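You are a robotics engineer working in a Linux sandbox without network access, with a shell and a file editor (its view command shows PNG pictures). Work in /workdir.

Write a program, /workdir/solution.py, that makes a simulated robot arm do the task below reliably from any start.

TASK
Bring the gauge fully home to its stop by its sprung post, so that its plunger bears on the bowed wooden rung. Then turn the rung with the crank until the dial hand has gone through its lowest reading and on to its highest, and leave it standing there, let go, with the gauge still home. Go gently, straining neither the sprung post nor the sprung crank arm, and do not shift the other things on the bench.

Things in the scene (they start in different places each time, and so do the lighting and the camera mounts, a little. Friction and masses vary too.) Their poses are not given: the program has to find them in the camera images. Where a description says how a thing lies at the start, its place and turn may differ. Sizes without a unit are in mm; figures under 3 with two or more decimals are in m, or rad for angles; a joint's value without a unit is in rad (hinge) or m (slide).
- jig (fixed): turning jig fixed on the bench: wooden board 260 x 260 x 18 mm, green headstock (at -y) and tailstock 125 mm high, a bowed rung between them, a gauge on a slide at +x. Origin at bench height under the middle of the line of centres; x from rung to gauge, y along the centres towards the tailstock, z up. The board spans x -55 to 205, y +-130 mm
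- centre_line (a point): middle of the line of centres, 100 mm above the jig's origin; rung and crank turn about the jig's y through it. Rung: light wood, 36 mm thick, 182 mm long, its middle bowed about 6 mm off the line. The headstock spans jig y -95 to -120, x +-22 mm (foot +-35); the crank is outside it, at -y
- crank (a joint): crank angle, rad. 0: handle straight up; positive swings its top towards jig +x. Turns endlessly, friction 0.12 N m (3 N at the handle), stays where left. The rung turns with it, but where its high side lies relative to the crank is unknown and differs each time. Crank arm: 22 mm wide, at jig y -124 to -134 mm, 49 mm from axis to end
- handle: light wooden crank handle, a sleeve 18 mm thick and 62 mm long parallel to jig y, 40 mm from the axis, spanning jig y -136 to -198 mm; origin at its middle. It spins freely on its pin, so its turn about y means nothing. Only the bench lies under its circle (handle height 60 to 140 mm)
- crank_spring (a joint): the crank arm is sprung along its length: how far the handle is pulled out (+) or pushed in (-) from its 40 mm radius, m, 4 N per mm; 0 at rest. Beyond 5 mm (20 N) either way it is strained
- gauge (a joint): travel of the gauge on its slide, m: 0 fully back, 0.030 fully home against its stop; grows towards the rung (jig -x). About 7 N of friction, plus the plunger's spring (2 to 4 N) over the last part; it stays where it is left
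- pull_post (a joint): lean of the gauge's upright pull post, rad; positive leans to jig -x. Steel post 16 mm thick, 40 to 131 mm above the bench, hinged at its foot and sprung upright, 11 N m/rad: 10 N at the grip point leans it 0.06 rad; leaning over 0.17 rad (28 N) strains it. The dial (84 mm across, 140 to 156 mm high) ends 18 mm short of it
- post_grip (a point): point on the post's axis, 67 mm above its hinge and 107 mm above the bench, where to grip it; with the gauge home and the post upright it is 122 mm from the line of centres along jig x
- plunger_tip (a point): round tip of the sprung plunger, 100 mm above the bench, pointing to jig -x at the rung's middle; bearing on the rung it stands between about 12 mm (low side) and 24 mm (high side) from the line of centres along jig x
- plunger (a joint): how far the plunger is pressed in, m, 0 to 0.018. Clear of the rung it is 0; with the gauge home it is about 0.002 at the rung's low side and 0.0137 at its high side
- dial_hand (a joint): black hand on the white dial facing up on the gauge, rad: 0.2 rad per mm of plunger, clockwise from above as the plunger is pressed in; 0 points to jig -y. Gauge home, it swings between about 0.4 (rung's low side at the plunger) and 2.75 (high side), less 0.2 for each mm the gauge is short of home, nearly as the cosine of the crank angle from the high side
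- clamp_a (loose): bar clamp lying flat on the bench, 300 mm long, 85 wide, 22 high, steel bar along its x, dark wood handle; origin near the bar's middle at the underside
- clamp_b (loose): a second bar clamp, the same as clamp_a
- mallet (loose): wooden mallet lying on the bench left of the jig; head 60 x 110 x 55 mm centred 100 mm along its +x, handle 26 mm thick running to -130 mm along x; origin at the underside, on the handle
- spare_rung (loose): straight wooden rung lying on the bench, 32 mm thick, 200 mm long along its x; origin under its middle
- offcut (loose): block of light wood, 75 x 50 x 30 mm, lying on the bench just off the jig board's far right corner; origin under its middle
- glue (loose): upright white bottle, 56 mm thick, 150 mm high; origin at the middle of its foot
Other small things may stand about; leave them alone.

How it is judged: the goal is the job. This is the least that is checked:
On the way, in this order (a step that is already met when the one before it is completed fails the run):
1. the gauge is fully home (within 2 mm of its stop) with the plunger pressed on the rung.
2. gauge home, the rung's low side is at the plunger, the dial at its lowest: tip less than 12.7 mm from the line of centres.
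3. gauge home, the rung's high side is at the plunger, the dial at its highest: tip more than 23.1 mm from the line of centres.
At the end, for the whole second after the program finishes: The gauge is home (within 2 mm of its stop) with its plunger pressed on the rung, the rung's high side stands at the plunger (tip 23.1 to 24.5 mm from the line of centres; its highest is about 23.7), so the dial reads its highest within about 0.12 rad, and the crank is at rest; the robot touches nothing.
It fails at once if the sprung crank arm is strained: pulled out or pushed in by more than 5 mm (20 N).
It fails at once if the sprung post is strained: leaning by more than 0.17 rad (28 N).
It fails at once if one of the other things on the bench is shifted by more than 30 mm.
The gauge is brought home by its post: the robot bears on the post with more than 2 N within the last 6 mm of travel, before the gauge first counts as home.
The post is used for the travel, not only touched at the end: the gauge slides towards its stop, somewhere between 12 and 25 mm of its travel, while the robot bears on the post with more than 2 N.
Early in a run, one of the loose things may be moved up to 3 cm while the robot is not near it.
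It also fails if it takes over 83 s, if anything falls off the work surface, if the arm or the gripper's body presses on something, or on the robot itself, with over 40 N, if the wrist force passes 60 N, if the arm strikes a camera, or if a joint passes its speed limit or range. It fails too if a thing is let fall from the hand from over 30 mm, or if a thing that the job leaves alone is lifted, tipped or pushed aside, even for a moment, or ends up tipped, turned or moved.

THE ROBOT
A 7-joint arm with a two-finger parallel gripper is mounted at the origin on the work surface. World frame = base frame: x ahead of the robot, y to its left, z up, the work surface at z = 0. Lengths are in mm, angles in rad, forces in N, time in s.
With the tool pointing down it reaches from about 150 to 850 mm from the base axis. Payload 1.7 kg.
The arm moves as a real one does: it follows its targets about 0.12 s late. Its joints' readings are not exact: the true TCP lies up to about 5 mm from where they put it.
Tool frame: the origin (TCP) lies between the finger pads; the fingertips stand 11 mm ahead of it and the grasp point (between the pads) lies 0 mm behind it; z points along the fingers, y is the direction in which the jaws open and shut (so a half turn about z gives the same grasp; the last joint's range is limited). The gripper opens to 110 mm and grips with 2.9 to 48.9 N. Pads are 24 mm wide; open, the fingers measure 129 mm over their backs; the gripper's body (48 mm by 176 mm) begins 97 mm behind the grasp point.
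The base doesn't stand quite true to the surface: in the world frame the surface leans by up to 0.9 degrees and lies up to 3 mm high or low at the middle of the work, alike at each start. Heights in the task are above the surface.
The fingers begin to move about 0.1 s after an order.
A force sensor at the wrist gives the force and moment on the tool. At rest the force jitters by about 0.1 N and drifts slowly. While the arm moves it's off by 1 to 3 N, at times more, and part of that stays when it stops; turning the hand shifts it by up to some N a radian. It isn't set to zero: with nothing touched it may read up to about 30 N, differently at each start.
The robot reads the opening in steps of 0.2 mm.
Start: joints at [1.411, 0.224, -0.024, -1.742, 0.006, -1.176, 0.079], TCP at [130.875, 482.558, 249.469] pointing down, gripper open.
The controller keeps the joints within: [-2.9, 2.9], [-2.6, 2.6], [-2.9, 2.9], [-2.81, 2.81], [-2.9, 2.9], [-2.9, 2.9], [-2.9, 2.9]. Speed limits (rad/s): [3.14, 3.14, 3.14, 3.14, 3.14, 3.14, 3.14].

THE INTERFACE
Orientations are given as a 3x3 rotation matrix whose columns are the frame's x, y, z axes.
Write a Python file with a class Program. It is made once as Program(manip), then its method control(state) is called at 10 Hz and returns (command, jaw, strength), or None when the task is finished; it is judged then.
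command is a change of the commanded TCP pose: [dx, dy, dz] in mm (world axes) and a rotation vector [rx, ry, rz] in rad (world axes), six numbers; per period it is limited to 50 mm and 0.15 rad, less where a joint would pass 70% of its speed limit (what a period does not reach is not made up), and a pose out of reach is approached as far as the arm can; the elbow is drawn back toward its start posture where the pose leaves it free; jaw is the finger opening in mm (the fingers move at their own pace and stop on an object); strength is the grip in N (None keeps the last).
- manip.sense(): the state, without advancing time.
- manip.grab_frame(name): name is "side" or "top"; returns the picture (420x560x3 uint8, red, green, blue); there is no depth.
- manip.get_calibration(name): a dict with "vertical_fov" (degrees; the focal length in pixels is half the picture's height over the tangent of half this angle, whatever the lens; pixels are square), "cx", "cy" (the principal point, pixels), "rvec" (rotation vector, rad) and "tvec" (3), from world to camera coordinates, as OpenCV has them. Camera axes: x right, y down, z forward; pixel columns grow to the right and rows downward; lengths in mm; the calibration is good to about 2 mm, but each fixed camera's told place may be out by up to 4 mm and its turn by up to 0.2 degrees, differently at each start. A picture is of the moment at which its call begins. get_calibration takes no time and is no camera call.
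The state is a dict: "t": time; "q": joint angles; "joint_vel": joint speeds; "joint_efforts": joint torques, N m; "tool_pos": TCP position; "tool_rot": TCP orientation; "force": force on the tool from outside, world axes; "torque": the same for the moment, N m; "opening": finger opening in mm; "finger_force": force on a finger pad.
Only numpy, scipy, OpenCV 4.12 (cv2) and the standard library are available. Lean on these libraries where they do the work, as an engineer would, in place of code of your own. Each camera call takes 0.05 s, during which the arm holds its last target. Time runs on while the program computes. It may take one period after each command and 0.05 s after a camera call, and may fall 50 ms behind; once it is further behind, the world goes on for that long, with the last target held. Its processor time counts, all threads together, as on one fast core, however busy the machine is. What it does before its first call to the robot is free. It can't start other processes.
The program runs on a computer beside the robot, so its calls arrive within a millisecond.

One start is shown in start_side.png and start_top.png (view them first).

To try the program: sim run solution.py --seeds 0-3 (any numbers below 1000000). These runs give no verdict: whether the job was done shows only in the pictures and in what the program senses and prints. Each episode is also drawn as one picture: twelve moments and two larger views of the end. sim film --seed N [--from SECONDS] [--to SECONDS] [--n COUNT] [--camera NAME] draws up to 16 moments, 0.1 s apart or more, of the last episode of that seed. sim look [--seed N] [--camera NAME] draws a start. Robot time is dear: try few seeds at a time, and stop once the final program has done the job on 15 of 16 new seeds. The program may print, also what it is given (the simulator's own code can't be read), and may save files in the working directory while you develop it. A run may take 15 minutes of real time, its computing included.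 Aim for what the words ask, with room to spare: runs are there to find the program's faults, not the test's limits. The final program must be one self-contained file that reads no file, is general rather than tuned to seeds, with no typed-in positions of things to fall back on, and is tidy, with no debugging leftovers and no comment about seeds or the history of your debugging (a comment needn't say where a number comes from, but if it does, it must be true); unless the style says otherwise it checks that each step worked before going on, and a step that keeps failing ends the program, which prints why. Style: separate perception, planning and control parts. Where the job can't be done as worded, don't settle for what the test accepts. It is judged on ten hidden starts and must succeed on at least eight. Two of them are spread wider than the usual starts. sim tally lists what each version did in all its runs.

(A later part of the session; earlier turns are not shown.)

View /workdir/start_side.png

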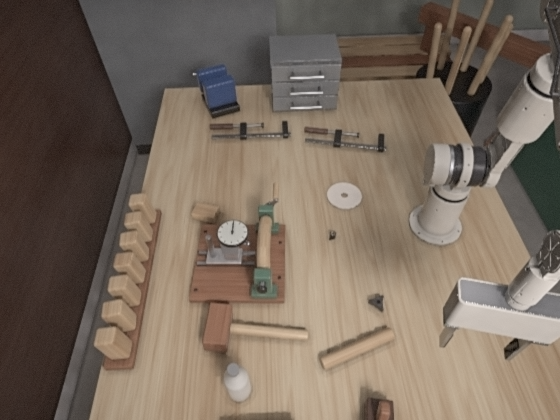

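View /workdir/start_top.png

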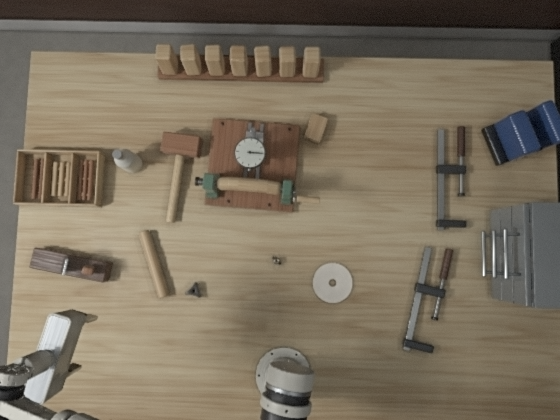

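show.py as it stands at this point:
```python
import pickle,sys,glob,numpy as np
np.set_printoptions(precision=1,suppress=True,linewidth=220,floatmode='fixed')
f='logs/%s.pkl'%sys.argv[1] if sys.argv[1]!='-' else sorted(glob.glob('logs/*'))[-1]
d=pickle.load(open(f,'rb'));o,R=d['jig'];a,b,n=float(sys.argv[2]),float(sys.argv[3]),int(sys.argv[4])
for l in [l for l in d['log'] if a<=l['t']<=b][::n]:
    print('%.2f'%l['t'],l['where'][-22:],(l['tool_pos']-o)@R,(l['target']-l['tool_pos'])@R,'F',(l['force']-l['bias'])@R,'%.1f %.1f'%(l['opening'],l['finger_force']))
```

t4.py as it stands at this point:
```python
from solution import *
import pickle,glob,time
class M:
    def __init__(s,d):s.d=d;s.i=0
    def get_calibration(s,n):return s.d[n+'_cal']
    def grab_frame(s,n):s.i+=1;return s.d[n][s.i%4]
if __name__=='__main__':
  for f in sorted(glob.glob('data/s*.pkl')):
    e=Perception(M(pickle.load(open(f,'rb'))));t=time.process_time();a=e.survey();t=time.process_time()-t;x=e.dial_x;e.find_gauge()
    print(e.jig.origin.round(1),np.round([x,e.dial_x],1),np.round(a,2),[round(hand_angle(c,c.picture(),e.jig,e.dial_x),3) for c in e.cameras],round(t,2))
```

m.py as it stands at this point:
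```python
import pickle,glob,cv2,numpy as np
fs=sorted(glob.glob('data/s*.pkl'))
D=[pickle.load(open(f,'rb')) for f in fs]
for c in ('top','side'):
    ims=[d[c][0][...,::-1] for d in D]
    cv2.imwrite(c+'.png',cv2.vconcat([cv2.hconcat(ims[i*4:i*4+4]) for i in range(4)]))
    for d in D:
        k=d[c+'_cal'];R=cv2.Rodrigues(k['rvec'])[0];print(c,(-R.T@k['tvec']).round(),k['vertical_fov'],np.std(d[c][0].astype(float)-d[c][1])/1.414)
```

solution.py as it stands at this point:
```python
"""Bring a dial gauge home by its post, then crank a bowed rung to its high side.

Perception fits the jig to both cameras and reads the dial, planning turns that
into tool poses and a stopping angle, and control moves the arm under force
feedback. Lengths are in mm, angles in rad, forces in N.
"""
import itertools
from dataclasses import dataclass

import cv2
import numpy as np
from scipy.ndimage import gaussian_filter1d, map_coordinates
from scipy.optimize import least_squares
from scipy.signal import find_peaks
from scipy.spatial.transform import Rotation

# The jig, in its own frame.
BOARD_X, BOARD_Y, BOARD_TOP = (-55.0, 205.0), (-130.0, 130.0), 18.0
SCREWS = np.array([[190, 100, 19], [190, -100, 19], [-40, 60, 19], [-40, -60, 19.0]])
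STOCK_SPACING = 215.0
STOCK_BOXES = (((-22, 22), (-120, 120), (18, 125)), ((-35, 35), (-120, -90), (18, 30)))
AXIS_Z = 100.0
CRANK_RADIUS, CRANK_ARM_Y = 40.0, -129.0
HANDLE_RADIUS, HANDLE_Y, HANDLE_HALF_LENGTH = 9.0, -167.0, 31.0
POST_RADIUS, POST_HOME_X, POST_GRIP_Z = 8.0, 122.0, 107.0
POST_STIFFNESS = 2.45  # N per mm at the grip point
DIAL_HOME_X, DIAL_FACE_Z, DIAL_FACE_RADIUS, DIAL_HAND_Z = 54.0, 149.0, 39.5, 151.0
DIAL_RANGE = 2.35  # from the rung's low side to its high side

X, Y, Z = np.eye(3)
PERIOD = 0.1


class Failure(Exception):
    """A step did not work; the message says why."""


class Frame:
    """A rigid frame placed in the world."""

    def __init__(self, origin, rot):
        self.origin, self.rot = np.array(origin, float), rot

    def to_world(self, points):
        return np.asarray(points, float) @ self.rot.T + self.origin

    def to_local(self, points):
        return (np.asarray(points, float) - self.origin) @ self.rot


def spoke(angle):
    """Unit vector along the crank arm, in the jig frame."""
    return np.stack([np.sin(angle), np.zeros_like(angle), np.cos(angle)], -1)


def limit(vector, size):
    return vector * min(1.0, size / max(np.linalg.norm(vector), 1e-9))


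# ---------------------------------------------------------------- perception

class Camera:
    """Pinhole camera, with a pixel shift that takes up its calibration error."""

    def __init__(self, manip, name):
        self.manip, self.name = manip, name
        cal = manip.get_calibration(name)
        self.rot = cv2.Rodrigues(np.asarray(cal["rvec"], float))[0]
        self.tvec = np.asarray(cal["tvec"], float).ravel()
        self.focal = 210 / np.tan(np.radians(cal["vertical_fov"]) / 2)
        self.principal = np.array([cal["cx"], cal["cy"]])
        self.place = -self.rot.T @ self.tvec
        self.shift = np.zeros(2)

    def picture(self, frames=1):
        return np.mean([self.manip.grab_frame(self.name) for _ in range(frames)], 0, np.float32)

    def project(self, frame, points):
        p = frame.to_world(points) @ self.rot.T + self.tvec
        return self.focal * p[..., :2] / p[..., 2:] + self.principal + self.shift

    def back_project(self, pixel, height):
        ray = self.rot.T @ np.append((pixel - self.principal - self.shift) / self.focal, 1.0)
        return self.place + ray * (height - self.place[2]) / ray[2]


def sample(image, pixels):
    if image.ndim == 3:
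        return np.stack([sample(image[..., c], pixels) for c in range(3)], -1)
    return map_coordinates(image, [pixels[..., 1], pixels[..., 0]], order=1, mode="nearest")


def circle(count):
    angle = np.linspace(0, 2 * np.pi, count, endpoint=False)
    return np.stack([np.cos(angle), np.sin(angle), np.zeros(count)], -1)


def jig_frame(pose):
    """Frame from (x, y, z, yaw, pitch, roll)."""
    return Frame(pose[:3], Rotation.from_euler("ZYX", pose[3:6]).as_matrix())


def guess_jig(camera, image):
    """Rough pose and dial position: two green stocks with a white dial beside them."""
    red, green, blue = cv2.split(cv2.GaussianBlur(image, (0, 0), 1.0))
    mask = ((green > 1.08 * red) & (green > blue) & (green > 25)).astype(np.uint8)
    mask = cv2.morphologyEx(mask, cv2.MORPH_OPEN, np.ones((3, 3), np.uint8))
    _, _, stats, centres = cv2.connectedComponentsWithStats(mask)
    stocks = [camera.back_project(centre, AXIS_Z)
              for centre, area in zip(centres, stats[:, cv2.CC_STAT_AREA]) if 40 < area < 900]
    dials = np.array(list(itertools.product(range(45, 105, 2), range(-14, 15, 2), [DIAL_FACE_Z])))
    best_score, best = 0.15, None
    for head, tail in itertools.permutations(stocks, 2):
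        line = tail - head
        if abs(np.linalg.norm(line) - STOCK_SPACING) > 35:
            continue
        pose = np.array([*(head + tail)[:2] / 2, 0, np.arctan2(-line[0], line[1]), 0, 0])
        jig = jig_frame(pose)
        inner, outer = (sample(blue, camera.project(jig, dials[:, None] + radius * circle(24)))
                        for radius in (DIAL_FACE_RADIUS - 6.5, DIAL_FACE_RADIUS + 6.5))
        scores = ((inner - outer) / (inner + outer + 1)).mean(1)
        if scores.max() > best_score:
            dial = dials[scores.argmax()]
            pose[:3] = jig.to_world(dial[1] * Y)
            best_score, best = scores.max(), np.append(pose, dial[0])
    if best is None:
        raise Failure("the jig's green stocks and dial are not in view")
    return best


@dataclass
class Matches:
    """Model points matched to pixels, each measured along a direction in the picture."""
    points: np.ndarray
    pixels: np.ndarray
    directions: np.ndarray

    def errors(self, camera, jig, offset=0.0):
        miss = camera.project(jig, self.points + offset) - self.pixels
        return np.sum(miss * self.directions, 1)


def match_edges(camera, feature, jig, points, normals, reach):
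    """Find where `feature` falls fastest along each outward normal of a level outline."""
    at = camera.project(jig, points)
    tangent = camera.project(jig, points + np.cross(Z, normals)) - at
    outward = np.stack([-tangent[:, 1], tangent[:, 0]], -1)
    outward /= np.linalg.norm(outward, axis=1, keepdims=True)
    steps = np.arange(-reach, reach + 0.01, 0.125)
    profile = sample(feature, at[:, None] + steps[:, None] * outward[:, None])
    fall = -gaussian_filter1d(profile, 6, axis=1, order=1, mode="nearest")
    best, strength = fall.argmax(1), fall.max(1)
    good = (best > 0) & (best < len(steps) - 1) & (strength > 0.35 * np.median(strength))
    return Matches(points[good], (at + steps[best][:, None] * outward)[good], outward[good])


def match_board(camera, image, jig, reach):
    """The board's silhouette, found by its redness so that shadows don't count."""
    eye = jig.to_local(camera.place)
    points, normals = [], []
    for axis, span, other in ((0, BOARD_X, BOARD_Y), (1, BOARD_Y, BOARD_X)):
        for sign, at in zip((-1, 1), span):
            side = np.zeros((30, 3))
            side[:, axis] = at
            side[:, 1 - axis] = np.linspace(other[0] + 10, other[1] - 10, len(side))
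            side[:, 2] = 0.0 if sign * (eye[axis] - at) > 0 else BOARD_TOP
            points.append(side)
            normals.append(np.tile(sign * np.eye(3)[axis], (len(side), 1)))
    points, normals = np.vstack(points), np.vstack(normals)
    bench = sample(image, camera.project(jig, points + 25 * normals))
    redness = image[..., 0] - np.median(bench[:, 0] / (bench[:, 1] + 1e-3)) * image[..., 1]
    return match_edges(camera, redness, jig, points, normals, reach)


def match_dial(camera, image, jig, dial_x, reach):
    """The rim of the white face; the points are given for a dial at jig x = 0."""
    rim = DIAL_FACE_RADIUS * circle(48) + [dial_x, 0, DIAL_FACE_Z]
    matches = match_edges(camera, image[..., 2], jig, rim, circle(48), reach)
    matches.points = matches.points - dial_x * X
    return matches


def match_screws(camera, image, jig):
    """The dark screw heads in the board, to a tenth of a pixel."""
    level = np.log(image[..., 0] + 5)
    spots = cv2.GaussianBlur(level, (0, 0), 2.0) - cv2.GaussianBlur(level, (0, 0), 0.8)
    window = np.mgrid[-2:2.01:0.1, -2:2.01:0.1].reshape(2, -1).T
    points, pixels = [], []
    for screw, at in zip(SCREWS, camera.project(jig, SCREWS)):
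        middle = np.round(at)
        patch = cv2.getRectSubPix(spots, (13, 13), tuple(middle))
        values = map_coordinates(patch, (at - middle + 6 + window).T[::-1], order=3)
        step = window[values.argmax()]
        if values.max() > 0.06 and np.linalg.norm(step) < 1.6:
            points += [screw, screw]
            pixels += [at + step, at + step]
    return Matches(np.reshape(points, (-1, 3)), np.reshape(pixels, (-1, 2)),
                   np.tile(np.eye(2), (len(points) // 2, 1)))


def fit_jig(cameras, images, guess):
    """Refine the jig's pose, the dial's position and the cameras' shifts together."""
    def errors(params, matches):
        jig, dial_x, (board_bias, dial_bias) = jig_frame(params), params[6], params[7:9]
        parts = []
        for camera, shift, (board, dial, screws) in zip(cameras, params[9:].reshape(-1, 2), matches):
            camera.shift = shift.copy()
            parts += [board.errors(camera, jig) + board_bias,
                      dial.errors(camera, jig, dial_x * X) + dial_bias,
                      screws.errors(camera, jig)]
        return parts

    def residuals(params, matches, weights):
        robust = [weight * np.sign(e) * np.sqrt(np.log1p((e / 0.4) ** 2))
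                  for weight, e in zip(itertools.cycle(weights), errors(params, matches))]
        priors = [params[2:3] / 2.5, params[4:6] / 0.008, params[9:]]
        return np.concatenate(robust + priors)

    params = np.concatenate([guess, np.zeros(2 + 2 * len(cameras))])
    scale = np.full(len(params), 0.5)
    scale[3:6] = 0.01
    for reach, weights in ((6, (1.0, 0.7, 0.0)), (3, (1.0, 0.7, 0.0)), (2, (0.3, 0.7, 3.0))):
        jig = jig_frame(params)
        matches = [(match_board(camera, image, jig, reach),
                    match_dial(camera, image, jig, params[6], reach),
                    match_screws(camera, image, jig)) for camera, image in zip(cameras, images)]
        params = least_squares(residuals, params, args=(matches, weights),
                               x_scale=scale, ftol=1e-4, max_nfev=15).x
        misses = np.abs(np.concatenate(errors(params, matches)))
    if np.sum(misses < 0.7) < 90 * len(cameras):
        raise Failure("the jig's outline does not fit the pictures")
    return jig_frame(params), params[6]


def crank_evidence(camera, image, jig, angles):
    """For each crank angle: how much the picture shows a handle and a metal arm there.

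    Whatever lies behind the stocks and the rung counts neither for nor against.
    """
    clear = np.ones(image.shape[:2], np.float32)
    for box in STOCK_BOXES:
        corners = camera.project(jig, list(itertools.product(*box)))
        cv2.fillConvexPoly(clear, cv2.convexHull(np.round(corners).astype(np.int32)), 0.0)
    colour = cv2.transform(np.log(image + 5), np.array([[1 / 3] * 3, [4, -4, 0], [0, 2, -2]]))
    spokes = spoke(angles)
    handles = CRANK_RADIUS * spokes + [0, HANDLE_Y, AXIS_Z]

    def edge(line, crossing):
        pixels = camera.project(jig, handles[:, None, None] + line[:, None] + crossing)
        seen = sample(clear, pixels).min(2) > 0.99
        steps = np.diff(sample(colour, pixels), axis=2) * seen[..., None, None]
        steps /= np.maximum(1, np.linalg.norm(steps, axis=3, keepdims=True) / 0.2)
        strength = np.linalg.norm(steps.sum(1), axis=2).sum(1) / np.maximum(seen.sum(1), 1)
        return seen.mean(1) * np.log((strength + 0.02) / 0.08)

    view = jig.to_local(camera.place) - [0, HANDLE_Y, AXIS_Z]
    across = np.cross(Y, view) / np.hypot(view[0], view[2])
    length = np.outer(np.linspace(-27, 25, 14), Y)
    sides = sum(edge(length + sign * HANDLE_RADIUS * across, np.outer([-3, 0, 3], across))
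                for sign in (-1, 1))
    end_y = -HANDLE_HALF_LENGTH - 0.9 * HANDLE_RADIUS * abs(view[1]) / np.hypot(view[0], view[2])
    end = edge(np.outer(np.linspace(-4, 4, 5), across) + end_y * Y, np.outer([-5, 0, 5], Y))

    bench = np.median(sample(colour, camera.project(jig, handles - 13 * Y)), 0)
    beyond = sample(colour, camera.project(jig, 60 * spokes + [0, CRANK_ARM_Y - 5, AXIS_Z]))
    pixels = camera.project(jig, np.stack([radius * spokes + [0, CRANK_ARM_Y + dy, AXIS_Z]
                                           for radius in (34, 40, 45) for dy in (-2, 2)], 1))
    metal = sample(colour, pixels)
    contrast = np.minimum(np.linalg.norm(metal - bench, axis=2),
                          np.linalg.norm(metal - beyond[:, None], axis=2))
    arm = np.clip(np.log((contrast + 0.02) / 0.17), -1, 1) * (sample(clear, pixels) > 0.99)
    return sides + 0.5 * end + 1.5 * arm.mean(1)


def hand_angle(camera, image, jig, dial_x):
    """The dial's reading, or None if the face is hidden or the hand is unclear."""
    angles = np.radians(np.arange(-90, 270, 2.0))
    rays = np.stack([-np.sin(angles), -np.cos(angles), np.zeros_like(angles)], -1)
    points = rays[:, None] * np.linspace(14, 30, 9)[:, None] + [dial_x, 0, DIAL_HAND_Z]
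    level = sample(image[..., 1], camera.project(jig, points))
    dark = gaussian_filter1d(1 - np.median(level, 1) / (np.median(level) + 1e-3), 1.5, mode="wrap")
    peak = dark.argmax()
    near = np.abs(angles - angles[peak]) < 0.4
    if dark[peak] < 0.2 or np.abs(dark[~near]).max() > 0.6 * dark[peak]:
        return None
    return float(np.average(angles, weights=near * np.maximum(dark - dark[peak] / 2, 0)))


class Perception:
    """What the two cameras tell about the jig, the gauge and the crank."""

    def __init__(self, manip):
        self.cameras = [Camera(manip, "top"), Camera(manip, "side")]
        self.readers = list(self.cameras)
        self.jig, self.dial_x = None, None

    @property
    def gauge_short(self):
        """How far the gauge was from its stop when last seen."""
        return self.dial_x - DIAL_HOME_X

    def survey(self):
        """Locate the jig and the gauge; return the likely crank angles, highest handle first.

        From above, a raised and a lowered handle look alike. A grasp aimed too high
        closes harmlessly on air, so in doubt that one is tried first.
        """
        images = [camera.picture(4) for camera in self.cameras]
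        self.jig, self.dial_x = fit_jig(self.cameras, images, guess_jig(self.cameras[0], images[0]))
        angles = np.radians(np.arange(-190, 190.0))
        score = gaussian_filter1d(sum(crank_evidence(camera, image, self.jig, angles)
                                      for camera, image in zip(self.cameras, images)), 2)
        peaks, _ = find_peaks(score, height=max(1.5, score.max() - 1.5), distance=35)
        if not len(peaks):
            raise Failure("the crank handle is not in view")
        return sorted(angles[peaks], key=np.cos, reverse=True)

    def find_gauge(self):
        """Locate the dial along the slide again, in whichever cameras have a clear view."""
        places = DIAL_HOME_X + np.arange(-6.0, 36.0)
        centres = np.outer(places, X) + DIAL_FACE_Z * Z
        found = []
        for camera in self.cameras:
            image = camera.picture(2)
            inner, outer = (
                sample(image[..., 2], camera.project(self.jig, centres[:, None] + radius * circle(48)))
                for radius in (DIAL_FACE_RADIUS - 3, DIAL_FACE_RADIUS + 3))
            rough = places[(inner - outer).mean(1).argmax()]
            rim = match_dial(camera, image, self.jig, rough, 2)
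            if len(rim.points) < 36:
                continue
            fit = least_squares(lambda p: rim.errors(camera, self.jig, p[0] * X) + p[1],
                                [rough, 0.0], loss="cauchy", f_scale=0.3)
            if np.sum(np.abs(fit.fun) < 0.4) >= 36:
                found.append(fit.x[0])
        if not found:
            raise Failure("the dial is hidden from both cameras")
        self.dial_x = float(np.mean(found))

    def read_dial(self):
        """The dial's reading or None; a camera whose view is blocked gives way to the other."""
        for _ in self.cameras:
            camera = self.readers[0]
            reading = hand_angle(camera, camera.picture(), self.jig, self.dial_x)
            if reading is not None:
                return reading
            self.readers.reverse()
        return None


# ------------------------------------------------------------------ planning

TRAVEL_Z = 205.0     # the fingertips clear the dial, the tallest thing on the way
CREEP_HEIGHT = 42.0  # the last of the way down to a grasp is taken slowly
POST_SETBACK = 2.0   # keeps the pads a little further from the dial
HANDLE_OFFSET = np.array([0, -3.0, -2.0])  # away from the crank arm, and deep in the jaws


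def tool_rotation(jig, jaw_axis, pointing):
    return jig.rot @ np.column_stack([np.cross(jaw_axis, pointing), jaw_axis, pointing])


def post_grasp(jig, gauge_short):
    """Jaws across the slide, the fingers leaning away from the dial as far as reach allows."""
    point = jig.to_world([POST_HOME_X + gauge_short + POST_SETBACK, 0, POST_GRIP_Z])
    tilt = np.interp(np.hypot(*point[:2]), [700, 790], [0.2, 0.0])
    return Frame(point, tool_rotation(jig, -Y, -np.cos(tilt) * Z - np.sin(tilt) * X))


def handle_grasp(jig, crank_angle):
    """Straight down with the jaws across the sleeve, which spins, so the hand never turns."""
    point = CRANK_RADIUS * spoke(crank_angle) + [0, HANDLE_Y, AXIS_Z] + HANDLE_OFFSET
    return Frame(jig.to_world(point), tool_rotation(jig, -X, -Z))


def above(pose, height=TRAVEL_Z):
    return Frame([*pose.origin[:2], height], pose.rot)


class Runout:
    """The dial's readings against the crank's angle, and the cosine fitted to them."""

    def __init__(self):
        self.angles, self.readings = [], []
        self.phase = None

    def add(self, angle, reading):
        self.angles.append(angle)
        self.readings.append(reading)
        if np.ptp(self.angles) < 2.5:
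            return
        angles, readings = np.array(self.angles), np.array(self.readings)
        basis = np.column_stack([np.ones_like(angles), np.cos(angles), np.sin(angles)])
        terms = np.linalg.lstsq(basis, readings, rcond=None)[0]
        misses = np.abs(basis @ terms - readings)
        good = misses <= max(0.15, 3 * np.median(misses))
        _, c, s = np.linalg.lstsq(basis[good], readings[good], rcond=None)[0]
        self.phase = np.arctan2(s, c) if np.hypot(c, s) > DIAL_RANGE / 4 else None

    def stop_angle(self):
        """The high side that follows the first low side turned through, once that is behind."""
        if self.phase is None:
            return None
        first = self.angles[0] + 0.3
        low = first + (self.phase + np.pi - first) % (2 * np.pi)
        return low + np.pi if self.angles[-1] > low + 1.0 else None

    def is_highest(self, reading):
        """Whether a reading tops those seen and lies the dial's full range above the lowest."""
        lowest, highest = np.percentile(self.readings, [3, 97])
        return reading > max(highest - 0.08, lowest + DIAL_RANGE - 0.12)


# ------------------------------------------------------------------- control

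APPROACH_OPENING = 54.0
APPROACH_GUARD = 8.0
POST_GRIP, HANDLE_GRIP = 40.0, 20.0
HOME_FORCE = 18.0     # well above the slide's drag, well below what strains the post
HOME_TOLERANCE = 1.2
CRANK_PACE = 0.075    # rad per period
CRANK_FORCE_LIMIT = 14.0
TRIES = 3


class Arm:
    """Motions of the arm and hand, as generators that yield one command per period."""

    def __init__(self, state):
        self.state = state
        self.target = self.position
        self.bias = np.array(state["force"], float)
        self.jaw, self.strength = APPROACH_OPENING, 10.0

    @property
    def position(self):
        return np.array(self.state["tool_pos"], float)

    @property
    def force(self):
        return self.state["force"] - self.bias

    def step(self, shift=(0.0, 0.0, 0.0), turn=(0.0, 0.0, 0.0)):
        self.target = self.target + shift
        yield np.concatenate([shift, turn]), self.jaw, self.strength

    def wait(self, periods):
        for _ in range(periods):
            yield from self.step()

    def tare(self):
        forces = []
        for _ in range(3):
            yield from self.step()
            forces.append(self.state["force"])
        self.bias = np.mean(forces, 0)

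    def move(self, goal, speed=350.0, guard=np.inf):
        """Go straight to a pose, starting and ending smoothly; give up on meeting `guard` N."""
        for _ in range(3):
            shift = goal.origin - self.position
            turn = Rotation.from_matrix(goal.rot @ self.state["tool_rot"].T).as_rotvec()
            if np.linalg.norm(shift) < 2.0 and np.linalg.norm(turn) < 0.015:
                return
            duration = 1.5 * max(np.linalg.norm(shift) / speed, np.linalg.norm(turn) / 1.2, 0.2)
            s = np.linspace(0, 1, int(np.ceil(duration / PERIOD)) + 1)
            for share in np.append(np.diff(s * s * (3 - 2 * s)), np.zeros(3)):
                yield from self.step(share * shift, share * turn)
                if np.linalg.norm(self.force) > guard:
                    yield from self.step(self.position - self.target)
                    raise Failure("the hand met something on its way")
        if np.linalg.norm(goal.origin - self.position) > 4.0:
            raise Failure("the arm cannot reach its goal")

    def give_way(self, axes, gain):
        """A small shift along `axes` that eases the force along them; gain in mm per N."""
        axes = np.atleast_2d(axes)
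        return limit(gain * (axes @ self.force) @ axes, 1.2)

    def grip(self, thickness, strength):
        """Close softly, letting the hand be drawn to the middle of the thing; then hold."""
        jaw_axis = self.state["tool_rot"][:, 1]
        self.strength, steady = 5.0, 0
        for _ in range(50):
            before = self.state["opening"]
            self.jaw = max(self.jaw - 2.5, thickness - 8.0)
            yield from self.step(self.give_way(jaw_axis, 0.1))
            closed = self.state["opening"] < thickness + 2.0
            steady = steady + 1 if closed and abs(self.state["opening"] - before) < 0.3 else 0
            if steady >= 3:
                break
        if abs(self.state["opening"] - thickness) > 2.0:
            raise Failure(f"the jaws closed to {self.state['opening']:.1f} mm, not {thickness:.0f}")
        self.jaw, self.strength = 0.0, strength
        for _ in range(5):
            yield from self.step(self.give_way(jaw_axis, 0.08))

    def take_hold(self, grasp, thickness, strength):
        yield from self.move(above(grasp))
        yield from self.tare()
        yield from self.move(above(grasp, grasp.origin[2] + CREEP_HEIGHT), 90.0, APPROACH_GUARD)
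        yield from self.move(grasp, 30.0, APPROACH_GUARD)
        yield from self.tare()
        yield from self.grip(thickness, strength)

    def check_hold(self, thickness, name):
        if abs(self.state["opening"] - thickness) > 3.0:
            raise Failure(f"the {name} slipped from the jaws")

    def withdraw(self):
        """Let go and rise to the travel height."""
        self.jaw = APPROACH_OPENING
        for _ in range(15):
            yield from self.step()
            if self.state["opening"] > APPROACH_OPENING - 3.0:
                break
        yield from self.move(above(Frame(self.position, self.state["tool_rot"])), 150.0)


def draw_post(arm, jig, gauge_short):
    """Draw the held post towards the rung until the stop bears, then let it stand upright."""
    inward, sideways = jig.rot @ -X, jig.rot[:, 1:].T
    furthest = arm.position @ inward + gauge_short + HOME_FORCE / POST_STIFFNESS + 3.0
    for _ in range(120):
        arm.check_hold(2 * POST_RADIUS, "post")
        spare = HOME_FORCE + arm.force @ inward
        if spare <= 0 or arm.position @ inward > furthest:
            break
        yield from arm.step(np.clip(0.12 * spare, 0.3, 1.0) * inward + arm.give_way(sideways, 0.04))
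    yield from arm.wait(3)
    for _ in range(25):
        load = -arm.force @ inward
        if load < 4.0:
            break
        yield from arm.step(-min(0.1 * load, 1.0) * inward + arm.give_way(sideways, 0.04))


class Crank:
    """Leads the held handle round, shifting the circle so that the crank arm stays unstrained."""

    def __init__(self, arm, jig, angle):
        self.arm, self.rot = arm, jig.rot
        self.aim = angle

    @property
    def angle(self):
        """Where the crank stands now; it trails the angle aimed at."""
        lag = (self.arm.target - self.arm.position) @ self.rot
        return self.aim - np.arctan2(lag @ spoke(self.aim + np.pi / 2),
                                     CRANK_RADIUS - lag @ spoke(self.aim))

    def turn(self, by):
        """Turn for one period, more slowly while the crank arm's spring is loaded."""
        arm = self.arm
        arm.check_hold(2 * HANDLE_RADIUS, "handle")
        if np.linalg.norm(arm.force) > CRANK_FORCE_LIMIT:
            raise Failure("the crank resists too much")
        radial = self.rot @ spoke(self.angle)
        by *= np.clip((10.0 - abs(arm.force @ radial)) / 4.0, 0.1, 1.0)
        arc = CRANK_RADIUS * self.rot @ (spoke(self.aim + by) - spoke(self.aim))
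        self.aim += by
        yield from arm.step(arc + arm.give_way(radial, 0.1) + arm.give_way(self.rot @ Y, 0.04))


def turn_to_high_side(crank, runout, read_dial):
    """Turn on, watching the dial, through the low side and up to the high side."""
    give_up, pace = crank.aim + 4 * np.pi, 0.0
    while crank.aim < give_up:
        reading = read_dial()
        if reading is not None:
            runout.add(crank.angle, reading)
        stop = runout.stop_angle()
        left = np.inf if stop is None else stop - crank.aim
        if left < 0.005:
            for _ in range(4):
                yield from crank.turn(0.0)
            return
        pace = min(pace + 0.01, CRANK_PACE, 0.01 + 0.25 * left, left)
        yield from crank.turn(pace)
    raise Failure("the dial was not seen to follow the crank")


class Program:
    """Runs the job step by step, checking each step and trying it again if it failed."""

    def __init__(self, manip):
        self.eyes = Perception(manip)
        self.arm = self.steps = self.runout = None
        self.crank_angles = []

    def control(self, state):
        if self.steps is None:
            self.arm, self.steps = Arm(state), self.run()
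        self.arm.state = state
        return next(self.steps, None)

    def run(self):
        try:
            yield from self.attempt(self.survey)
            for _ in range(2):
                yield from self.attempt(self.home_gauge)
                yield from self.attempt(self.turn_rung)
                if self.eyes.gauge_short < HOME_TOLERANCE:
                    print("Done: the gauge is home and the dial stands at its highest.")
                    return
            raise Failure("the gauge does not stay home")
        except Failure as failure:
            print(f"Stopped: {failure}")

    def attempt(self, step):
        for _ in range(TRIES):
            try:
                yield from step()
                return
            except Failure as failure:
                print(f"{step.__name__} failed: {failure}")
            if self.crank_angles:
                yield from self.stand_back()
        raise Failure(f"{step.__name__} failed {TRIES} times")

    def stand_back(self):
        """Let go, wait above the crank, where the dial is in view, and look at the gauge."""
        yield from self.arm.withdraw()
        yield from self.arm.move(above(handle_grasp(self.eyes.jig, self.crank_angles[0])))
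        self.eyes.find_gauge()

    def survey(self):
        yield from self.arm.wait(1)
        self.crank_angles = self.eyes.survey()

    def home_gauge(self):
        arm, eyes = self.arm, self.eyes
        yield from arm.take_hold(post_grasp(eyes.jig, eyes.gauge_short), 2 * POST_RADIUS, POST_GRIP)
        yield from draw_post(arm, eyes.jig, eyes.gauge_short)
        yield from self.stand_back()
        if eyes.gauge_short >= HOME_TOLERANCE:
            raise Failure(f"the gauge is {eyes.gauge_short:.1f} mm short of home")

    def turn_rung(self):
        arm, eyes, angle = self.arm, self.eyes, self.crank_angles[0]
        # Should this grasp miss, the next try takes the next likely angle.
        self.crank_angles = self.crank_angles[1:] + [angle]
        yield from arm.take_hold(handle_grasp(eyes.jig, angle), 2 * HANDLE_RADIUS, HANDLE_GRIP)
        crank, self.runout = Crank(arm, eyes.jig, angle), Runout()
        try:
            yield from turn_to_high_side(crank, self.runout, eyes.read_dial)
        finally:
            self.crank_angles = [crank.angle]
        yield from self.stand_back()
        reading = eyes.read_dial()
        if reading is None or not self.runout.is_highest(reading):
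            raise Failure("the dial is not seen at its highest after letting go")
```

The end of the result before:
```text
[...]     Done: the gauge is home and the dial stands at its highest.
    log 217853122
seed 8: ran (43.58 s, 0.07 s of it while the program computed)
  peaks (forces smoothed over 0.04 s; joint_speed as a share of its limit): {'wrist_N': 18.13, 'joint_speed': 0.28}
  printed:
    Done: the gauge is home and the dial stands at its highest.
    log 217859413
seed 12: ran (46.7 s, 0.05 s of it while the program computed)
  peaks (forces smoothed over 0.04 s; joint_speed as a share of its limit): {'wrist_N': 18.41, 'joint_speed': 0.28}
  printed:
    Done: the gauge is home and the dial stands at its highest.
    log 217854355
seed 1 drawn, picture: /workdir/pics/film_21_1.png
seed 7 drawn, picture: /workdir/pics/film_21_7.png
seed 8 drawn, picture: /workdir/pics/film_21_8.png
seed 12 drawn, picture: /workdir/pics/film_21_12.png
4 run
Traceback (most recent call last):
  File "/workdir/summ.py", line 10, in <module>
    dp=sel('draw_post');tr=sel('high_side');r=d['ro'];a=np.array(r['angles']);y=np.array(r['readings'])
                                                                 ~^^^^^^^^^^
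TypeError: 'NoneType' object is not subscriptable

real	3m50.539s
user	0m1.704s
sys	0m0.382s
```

```bash
cd /workdir; OMP_NUM_THREADS=1 python3 summ.py 217853122 217859413 217854355; python3 show.py 217852264 11 19 4; cat > t5.py <<'E'
import pickle
from solution import *
from t4 import M
rows=[]
for i in ('217465570','217852264','217853122','217859413','217854355'):
    d=pickle.load(open('logs/%s.pkl'%i,'rb'));jig=Frame(*d['jig'])
    e=Perception(M({**d['end'],**{k+'_cal':v for k,v in d['cal'].items()}}));col=[]
    for cam,sh in zip(e.cameras,d['shift']):
      cam.shift=sh
      for im,x0 in ((np.mean([f for t,n,f in d['frames'][:8] if n==cam.name],0).astype(np.float32),d['log'][5]['dial_x']),(cam.picture(4),54)):
        A,B=np.meshgrid(np.arange(50,-50,-1/3),np.arange(50,-50,-1/3),indexing='ij')
        px=cam.project(jig,np.stack([A+x0,B,0*A+149],-1)).astype(np.float32)
        r=cv2.remap(im,px,None,cv2.INTER_CUBIC).clip(0,255).astype(np.uint8)[...,::-1].copy()
        cv2.circle(r,(150,150),126,(0,0,255));cv2.drawMarker(r,(150,150),(0,255,0),0,30);col.append(r)
    rows.append(cv2.hconcat(col))
cv2.imwrite('z.png',cv2.vconcat(rows))
E
python3 t5.py
```

View /workdir/z.png

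```text
217853122 T 43.5 jig [500. -19.   3.] yaw -5 dial_x [84.3 54.3] crank0 [-0.51]
   post y -5.6 drag 7.4 peak 18.6 side 6.6 | approach 1.5 gripF 0.6 | centre err [-0.76 -0.22] radial 2.7 total 6.7
   dial start 2.66 min 0.36 max 2.75 final [2.75, 2.73] start-from-high 0.34 end-from-high 0.01 sweep 5.9 n 87/87 cams tttttttt
217859413 T 41.6 jig [506. 165.   2.] yaw 6 dial_x [79.3 53.7] crank0 [0.91]
   post y -0.4 drag 7.4 peak 18.4 side 5.4 | approach 1.6 gripF 0.9 | centre err [ 0.19 -0.07] radial 1.9 total 5.7
   dial start 2.49 min 0.36 max 2.78 final [2.77, 2.72] start-from-high 0.65 end-from-high 0.00 sweep 5.6 n 83/83 cams ttttttttt
217854355 T 44.8 jig [470.  32.   3.] yaw -7 dial_x [77.7 54.3] crank0 [-0.37]
   post y -5.9 drag 7.2 peak 18.7 side 6.0 | approach 2.5 gripF 0.4 | centre err [-0.42  0.46] radial 2.2 total 5.8
   dial start 2.13 min 0.37 max 2.74 final [2.73, 2.69] start-from-high -0.94 end-from-high -0.00 sweep 7.2 n 104/104 cams ttttttttttt
11.06 home_gauge/draw_post [146.0  -7.0 108.0] [-4.0 -0.9 -0.9] F [ 4.3 -4.3 -3.2] 15.5 40.0
11.46 home_gauge/draw_post [143.7  -7.0 108.0] [-5.7 -1.5 -1.4] F [ 7.4 -3.6 -2.8] 15.5 40.0
11.86 home_gauge/draw_post [140.0  -7.0 108.0] [-6.0 -2.1 -1.7] F [ 7.0 -3.3 -1.2] 15.5 40.0
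12.26 home_gauge/draw_post [136.3  -7.0 108.0] [-6.3 -2.6 -1.8] F [ 7.3 -2.9 -0.6] 15.5 40.0
12.66 home_gauge/draw_post [133.6  -7.0 108.0] [-7.5 -3.1 -2.0] F [ 9.3 -3.1 -0.7] 15.5 40.0
13.06 home_gauge/draw_post [129.9  -7.0 107.9] [-7.9 -3.6 -2.1] F [ 9.8 -2.5 -0.8] 15.5 40.0
13.46 home_gauge/draw_post [126.5  -7.0 107.9] [-8.1 -3.9 -2.2] F [10.5 -2.3 -0.5] 15.5 40.0
13.86 home_gauge/draw_post [123.3  -7.0 107.9] [-8.2 -4.2 -2.3] F [11.2 -1.5 -1.1] 15.5 40.0
14.26 home_gauge/draw_post [121.8  -6.9 107.9] [-9.2 -4.5 -2.5] F [14.3 -1.9 -1.7] 15.5 40.0
14.66 home_gauge/draw_post [121.1  -6.9 107.9] [-9.8 -4.7 -2.8] F [16.2 -1.4 -1.8] 15.5 40.0
15.06 home_gauge/draw_post [120.6  -6.9 107.9] [-10.6  -4.9  -3.0] F [16.8 -1.2 -1.2] 15.5 40.0
15.46 e_gauge/draw_post/wait [120.3  -6.9 107.8] [-10.5  -5.0  -3.0] F [18.3 -1.4 -1.5] 15.5 40.0
15.86 home_gauge/draw_post [120.8  -7.0 107.9] [-7.0 -5.0 -3.4] F [15.7  0.4 -2.2] 15.5 40.0
16.26 home_gauge/draw_post [122.1  -7.0 107.9] [-4.3 -4.9 -3.3] F [10.4  0.7  1.7] 15.5 40.0
16.66 home_gauge/draw_post [123.2  -7.0 107.9] [-2.6 -4.8 -3.0] F [5.6 0.9 3.0] 15.5 40.0
17.06 ge/stand_back/withdraw [123.8  -7.1 107.9] [-1.7 -4.5 -2.5] F [3.7 3.0 5.8] 15.5 40.0
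17.46 and_back/withdraw/move [121.8 -10.3 105.9] [ 0.2 -1.3  2.3] F [ 0.1 -0.2 -0.0] 52.0 0.0
17.86 and_back/withdraw/move [121.1 -12.2 126.2] [ 0.1  0.4 29.1] F [ 2.0 -0.1  0.4] 54.1 0.0
18.26 and_back/withdraw/move [121.2 -11.9 183.4] [-0.7 -0.0 19.0] F [1.0 0.3 0.7] 54.1 0.0
18.66 and_back/withdraw/move [120.6 -11.7 205.6] [-0.1 -0.2 -0.4] F [ 0.0 -0.2 -0.4] 54.1 0.0
```

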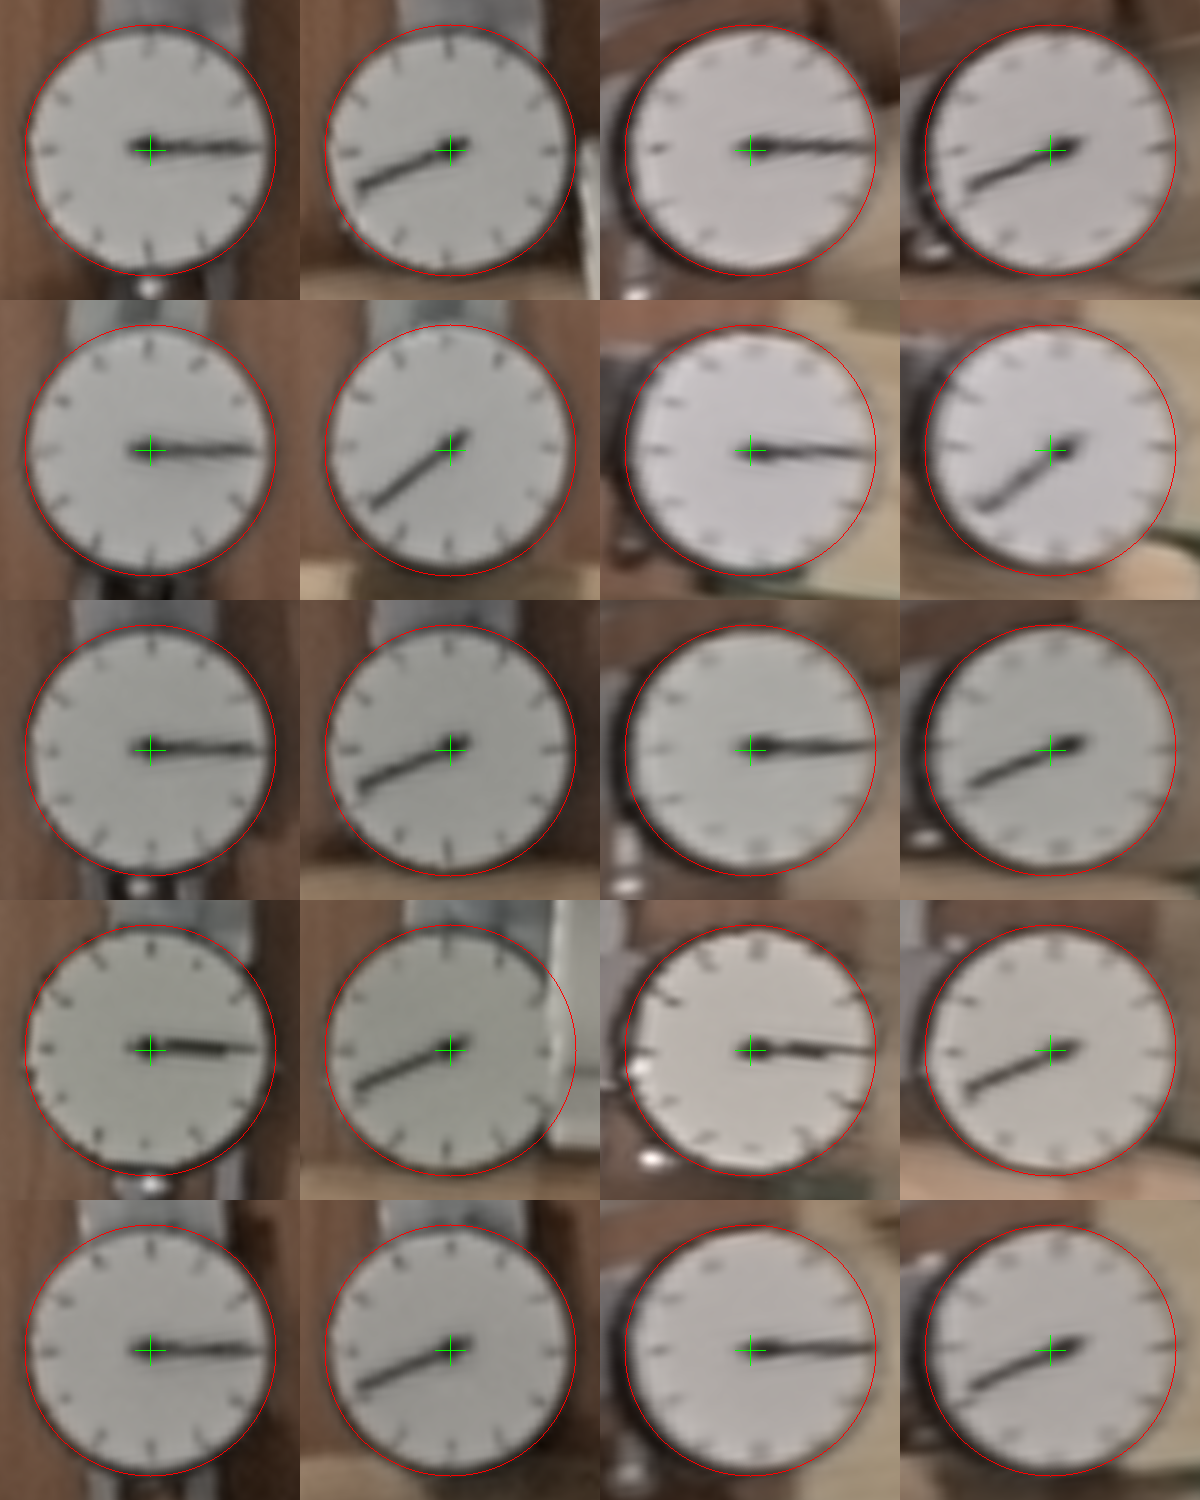

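```bash
cd /workdir; python3 - <<'E'
s=open('solution.py').read()
def rep(a,b):
    global s
    assert s.count(a)==1,a
    s=s.replace(a,b)
a=s.index("    def find_gauge(self):");b=s.index("    def read_dial(self):")
s=s[:a]+'''    def find_gauge(self):
        """Locate the dial along the slide again, in whichever cameras have a clear view."""
        found = [hub_place(camera, camera.picture(2), self.jig) for camera in self.cameras]
        found = [place for place in found if place is not None]
        if not found:
            raise Failure("the dial is hidden from both cameras")
        self.dial_x = float(np.mean(found))

'''+s[b:]
rep('''class Perception:''','''def hub_place(camera, image, jig):
    """Jig x of the dark hub in the white face, or None if the dial is hidden."""
    def ring_level(places, height, radius):
        rings = np.outer(places, X)[:, None] + height * Z + radius * circle(48)
        return sample(image[..., 2], camera.project(jig, rings)).mean(1)

    places = DIAL_HOME_X + np.arange(-6.0, 36.0)
    contrast = (ring_level(places, DIAL_FACE_Z, DIAL_FACE_RADIUS - 3)
                - ring_level(places, DIAL_FACE_Z, DIAL_FACE_RADIUS + 3))
    places = places[contrast.argmax()] + np.arange(-4.0, 4.0, 0.1)
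    level = sum(ring_level(places, DIAL_HAND_Z, radius) for radius in (1.5, 3.0, 4.0))
    place = places[level.argmin()]
    return None if hand_angle(camera, image, jig, place) is None else place


class Perception:''')
rep("39.5, 151.0","39.5, 152.5")
rep("DIAL_RANGE = 2.35  # from the rung's low side to its high side","DIAL_LOW, DIAL_HIGH, DIAL_PER_MM = 0.4, 2.75, 0.2  # readings with the gauge home\nDIAL_RANGE = DIAL_HIGH - DIAL_LOW")
rep('''        lowest, highest = np.percentile(self.readings, [3, 97])
        return reading > max(highest - 0.08, lowest + DIAL_RANGE - 0.12)
''','''        lowest, highest = self.extremes()
        return reading > max(highest - 0.08, lowest + DIAL_RANGE - 0.15)

    def gauge_short(self):
        """How far the gauge is from its stop: every reading falls with that gap."""
        return ((DIAL_LOW + DIAL_HIGH) / 2 - self.extremes().mean()) / DIAL_PER_MM

    def extremes(self):
        return np.percentile(self.readings, [3, 97])
''')
rep("HOME_TOLERANCE = 1.2\n","SEEN_GAP_LIMIT = 2.5  # gauge to stop, as the cameras place it, which is good to about 1 mm\nREAD_GAP_LIMIT = 0.8  # the same gap, as the dial's much finer readings give it\n")
rep("if self.eyes.gauge_short < HOME_TOLERANCE:","if self.runout.gauge_short() < READ_GAP_LIMIT:")
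rep("if eyes.gauge_short >= HOME_TOLERANCE:","if eyes.gauge_short > SEEN_GAP_LIMIT:")
open('solution.py','w').write(s)
E
cat > t6.py <<'E'
import pickle,glob
from solution import *
from t4 import M
np.set_printoptions(precision=2,suppress=True,linewidth=220)
import sys
for f in (['logs/%s.pkl'%i for i in sys.argv[1:]] or sorted(glob.glob('logs/*'))):
    d=pickle.load(open(f,'rb'));jig=Frame(*d['jig']);R=jig.rot
    e=Perception(M({**d['end'],**{k+'_cal':v for k,v in d['cal'].items()}}));o=[]
    for cam,sh in zip(e.cameras,d['shift']):
        cam.shift=sh;im=cam.picture(2);x=hub_place(cam,im,jig);o+=[x,x and hand_angle(cam,im,jig,x)]
    res=[]
    for w in('draw_post','turn'):
        S=[l for l in d['log'] if l['where'].endswith(w)]
        if not S: continue
        F=np.array([l['force']@R for l in S]);T=np.array([l['torque']@R for l in S])*1000;F-=F.mean(0);T-=T.mean(0)
        A=np.vstack([np.cross(np.eye(3),f).T for f in F]);res.append(np.linalg.lstsq(A,T.ravel(),rcond=None)[0])
    print(f,np.array(o,float),*res)
E
python3 t6.py; cat >> t4.py <<'E'
E
OMP_NUM_THREADS=1 python3 t4.py
```

```text
logs/217465570.pkl [53.7   2.75 53.4   2.74] [ -58.81   -0.79 -216.71] [   1.24    1.7  -198.88]
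logs/217852264.pkl [54.7   2.49 54.    2.48] [ -46.38    0.18 -226.03]
logs/217853122.pkl [54.4   2.74 54.6   2.73] [ -58.76   -3.57 -219.81] [   1.2     2.82 -198.99]
logs/217854355.pkl [53.7   2.75 53.4   2.75] [ -53.95    0.02 -221.44] [   2.16    2.83 -188.31]
logs/217859413.pkl [53.8   2.76 53.5   2.75] [ -59.88    2.27 -217.55] [   3.03    4.39 -197.38]
[529.   67.7   1.9] [77.2 77.4] [0.7] [0.006, -0.007] 0.3
[512.7   7.5   1.3] [77.2 76.5] [-0.44] [0.007, -0.014] 0.26
[496.1 -13.5   3.1] [82.6 82.6] [0.26] [0.003, -0.007] 0.31
[539.1 -45.2   1.6] [75.9 76.2] [0.26] [0.019, -0.008] 0.28
[536.7 -81.8   4. ] [79.7 79.8] [-0.98] [0.017, 0.001] 0.29
[476.1  37.7   0.8] [80.6 80.4] [-1.08] [0.003, -0.024] 0.29
[495.7 -57.1   2.5] [77.4 78. ] [1.06] [0.004, 0.003] 0.33
[ 439.7 -110.     2.1] [75.3 75.4] [0.54] [0.005, -0.015] 0.28
[505.6 166.1   2.8] [79.5 79.8] [0.91 2.23] [0.012, -0.003] 0.3
[499.8 -18.7   3.1] [84.2 84.4] [-0.51] [0.018, -0.01] 0.32
[496.4  64.5   2.3] [84.1 84. ] [-0.86] [0.019, -0.016] 0.4
[ 462.8 -123.8    2. ] [76.6 76.8] [-0.02] [0.023, -0.009] 0.28
[549.6 128.    1.2] [78.4 78.2] [-1.01] [0.001, -0.01] 0.37
[470.1  32.2   2.6] [77.7 77.4] [-0.37] [0.014, -0.009] 0.28
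[504.3  53.3   2.2] [77.3 77.2] [0.4] [0.004, -0.01] 0.32
[474.3  11.8   0.8] [78. 78.] [0.19] [-0.005, -0.001] 0.29
```

```bash
cd /workdir; python3 - <<'E'
s=open('solution.py').read()
def rep(a,b):
    global s
    assert s.count(a)==1,a
    s=s.replace(a,b)
rep('''                if self.runout.gauge_short() < READ_GAP_LIMIT:
                    print("Done: the gauge is home and the dial stands at its highest.")
''','''                gap = self.runout.gauge_short()
                if gap < READ_GAP_LIMIT:
                    print(f"Done: the dial went down to {self.runout.extremes()[0]:.2f} rad and "
                          f"stands at {self.reading:.2f} rad; gauge {gap:.1f} mm from its stop.")
''')
rep("self.steps = self.runout = None","self.steps = self.runout = self.reading = None")
rep('''        reading = eyes.read_dial()
        if reading is None or not self.runout.is_highest(reading):''','''        self.reading = eyes.read_dial()
        if self.reading is None or not self.runout.is_highest(self.reading):''')
open('solution.py','w').write(s)
E
cat > t7.py <<'E'
from solution import *
from t4 import M
import pickle,glob
rng=np.random.default_rng(0);bad=0;n=0;E=[]
for f in sorted(glob.glob('data/s*.pkl')):
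    d=pickle.load(open(f,'rb'));e0=Perception(M(d));a0=e0.survey()[0]
    for k in range(5):
        g=rng.uniform(.5,1.35)*rng.uniform(.92,1.08,3);d2=dict(d)
        for c in('top','side'):
            d2[c]=[(x*g+rng.normal(0,2,x.shape)).clip(0,255).astype(np.uint8) for x in d[c]]
            d2[c+'_cal']=dict(d[c+'_cal'],tvec=d[c+'_cal']['tvec']+rng.uniform(-3,3,3))
        e=Perception(M(d2));n+=1
        try: a=e.survey();e.find_gauge()
        except Failure as x: print(f,g,x);bad+=1;continue
        E.append([np.linalg.norm(e.jig.origin-e0.jig.origin),abs(e.dial_x-e0.dial_x),abs(a[0]-a0)])
        if E[-1][2]>.15 or E[-1][0]>5: print(f,g,E[-1],a,a0)
print(bad,n,np.max(E,0))
E
OMP_NUM_THREADS=1 python3 t7.py
python3 mkdev.py; cp dev.py fault.py; cat >> fault.py <<'E'
_P2=Program
class Program(_P2):
    def survey(s):
        yield from super().survey()
        a=s.crank_angles[0]
        s.crank_angles=[0.3,a-0.25] if a<-0.8 else [a+0.25]
        print('true',a,'given',s.crank_angles)
        if a>=-0.8:
            g=s.eyes.readers; g.reverse()
E
sim run fault.py --seeds 1,5,6 | tee out.txt; OMP_NUM_THREADS=1 python3 summ.py $(awk '$1=="log"{print $2}' out.txt)
```

```text
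data/s216574751_4341.pkl [1.05498377 0.99527178 1.14485634] the jig's green stocks and dial are not in view
data/s216575475_4350.pkl [1.13801525 0.99181084 0.98075766] the jig's green stocks and dial are not in view
2 80 [3.77286617 0.95772488 0.12217305]
seed 1: ran (45.66 s, 0.06 s of it while the program computed)
  peaks (forces smoothed over 0.04 s; joint_speed as a share of its limit): {'wrist_N': 18.32, 'joint_speed': 0.26}
  printed:
    true -0.4363323129985824 given [np.float64(-0.18633231299858238)]
    Done: the dial went down to 0.33 rad and stands at 2.74 rad; gauge 0.2 mm from its stop.
    log 218218182
seed 5: ran (59.11 s, 0.06 s of it while the program computed)
  peaks (forces smoothed over 0.04 s; joint_speed as a share of its limit): {'wrist_N': 18.57, 'joint_speed': 0.28}
  printed:
    true -1.064650843716541 given [0.3, np.float64(-1.314650843716541)]
    turn_rung failed: the jaws closed to 10.0 mm, not 18
    Done: the dial went down to 0.38 rad and stands at 2.74 rad; gauge 0.1 mm from its stop.
    log 218226685
seed 6: ran (44.24 s, 0.19 s of it while the program computed)
  peaks (forces smoothed over 0.04 s; joint_speed as a share of its limit): {'wrist_N': 18.22, 'joint_speed': 0.27}
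  printed:
    true 1.064650843716541 given [np.float64(1.314650843716541)]
    Done: the dial went down to 0.37 rad and stands at 2.73 rad; gauge 0.2 mm from its stop.
    log 218226959
seed 1 drawn, picture: /workdir/pics/film_24_1.png
seed 5 drawn, picture: /workdir/pics/film_24_5.png
seed 6 drawn, picture: /workdir/pics/film_24_6.png
3 run
218218182 T 43.7 jig [513.   8.   1.] yaw 9 dial_x [77.1 54.4] crank0 [-0.19]
   post y -6.9 drag 7.4 peak 18.4 side 4.8 | approach 1.5 gripF 4.7 | centre err [0.9  2.04] radial 4.2 total 6.4
   dial start 2.59 min 0.33 max 2.75 final [2.76, 2.74] start-from-high -0.38 end-from-high 0.00 sweep 6.7 n 97/97 cams ssssssssss
218226685 T 57.2 jig [476.  38.   1.] yaw -5 dial_x [80.6 54.2 54.3 54.2] crank0 [ 0.3  -1.31]
   post y -2.7 drag 7.4 peak 18.7 side 6.5 | approach 1.9 gripF 6.5 | centre err [ 1.19 -9.51] radial 10.1 total 11.0
   dial start 1.68 min 0.37 max 2.74 final [2.74, 2.73] start-from-high -1.39 end-from-high 0.00 sweep 7.7 n 120/120 cams tttttttttttt
218226959 T 42.2 jig [496. -57.   2.] yaw -2 dial_x [77.5 55.  54.7] crank0 [1.31]
   post y -3.9 drag 7.3 peak 18.6 side 6.1 | approach 1.8 gripF 6.9 | centre err [-3.15 -4.73] radial 5.5 total 6.6
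   dial start 1.50 min 0.36 max 2.72 final [2.75, 2.73] start-from-high 1.49 end-from-high 0.01 sweep 4.8 n 72/72 cams sssssss
```

```bash
cd /workdir; python3 - <<'E'
s=open('solution.py').read()
a=s.index("def guess_jig(");b=s.index("    dials = np.array(list(")
s=s[:a]+'''def stock_pairs(camera, image):
    """Pairs of green patches as far apart as the stocks, for a range of colour casts."""
    red, green, blue = cv2.split(cv2.GaussianBlur(image, (0, 0), 1.0))
    for ratio in (1.08, 0.98, 1.18):
        mask = ((green > ratio * red) & (green > 0.9 * blue) & (green > 20)).astype(np.uint8)
        mask = cv2.morphologyEx(mask, cv2.MORPH_OPEN, np.ones((3, 3), np.uint8))
        _, _, stats, centres = cv2.connectedComponentsWithStats(mask)
        areas = stats[:, cv2.CC_STAT_AREA]
        patches = [camera.back_project(c, AXIS_Z) for c in centres[(areas > 40) & (areas < 500)]]
        for head, tail in itertools.permutations(patches, 2):
            if abs(np.linalg.norm(tail - head) - STOCK_SPACING) < 25:
                yield head, tail


def guess_jig(camera, image):
    """Rough pose and dial position: two green stocks with a white dial beside them."""
'''+s[b:]
def rep(a,b):
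    global s
    assert s.count(a)==1,a
    s=s.replace(a,b)
rep('''in itertools.permutations(stocks, 2):
        line = tail - head
        if abs(np.linalg.norm(line) - STOCK_SPACING) > 35:
            continue
''','''in stock_pairs(camera, image):
        line = tail - head
''')
rep('''(sample(blue, camera.project(jig, dials[:, None] + radius * circle(24)))
                        for radius in (DIAL_FACE_RADIUS - 6.5, DIAL_FACE_RADIUS + 6.5))''','''(
            sample(image[..., 2], camera.project(jig, dials[:, None] + radius * circle(24)))
            for radius in (DIAL_FACE_RADIUS - 6.5, DIAL_FACE_RADIUS + 6.5))''')
rep("if scores.max() > best_score:","if scores.max() > best_score + 0.03:")
rep("best_score, best = 0.15, None","best_score, best = 0.12, None")
open('solution.py','w').write(s)
E
sed -i 's/range(5)/range(12)/' t7.py; OMP_NUM_THREADS=1 python3 t7.py; OMP_NUM_THREADS=1 python3 t4.py | cut -c1-60 | head -20
```

```text
0 192 [3.90815445 0.88032544 0.06981317]
[529.   67.7   1.8] [77.1 77.4] [0.7] [0.006, -0.008] 0.27
[512.7   7.6   1.4] [77.1 76.4] [-0.44] [0.006, -0.014] 0.26
[496.1 -13.5   3.1] [82.6 82.6] [0.26] [0.002, -0.008] 0.25
[538.9 -45.3   1.9] [75.8 76.1] [0.26] [0.019, -0.009] 0.29
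[536.7 -81.9   3.9] [79.7 79.8] [-0.99] [0.016, -0.0] 0.24
[475.9  38.1   0.9] [80.6 80.4] [-1.08] [0.002, -0.028] 0.25
[495.9 -57.1   2.3] [77.3 77.9] [1.06] [0.003, 0.002] 0.29
[ 439.7 -110.     2.1] [75.3 75.4] [0.54] [0.004, -0.017] 0.
[505.6 166.1   2.8] [79.6 79.8] [0.91] [0.013, -0.002] 0.26
[499.9 -18.7   2.9] [84.3 84.5] [-0.51] [0.018, -0.01] 0.23
[496.4  64.5   2.3] [84.  83.9] [-0.87] [0.018, -0.018] 0.3
[ 462.8 -123.9    2. ] [76.7 76.8] [-0.02] [0.024, -0.01] 0.
[549.6 127.9   1.2] [78.4 78.3] [-1.01] [0.002, -0.009] 0.26
[469.9  32.3   2.7] [77.6 77.4] [-0.37] [0.015, -0.008] 0.22
[504.3  53.1   2.5] [77.3 77.2] [0.4] [0.004, -0.011] 0.27
[474.5  11.7   0.8] [78.1 78.1] [0.19] [-0.003, -0.0] 0.24
```

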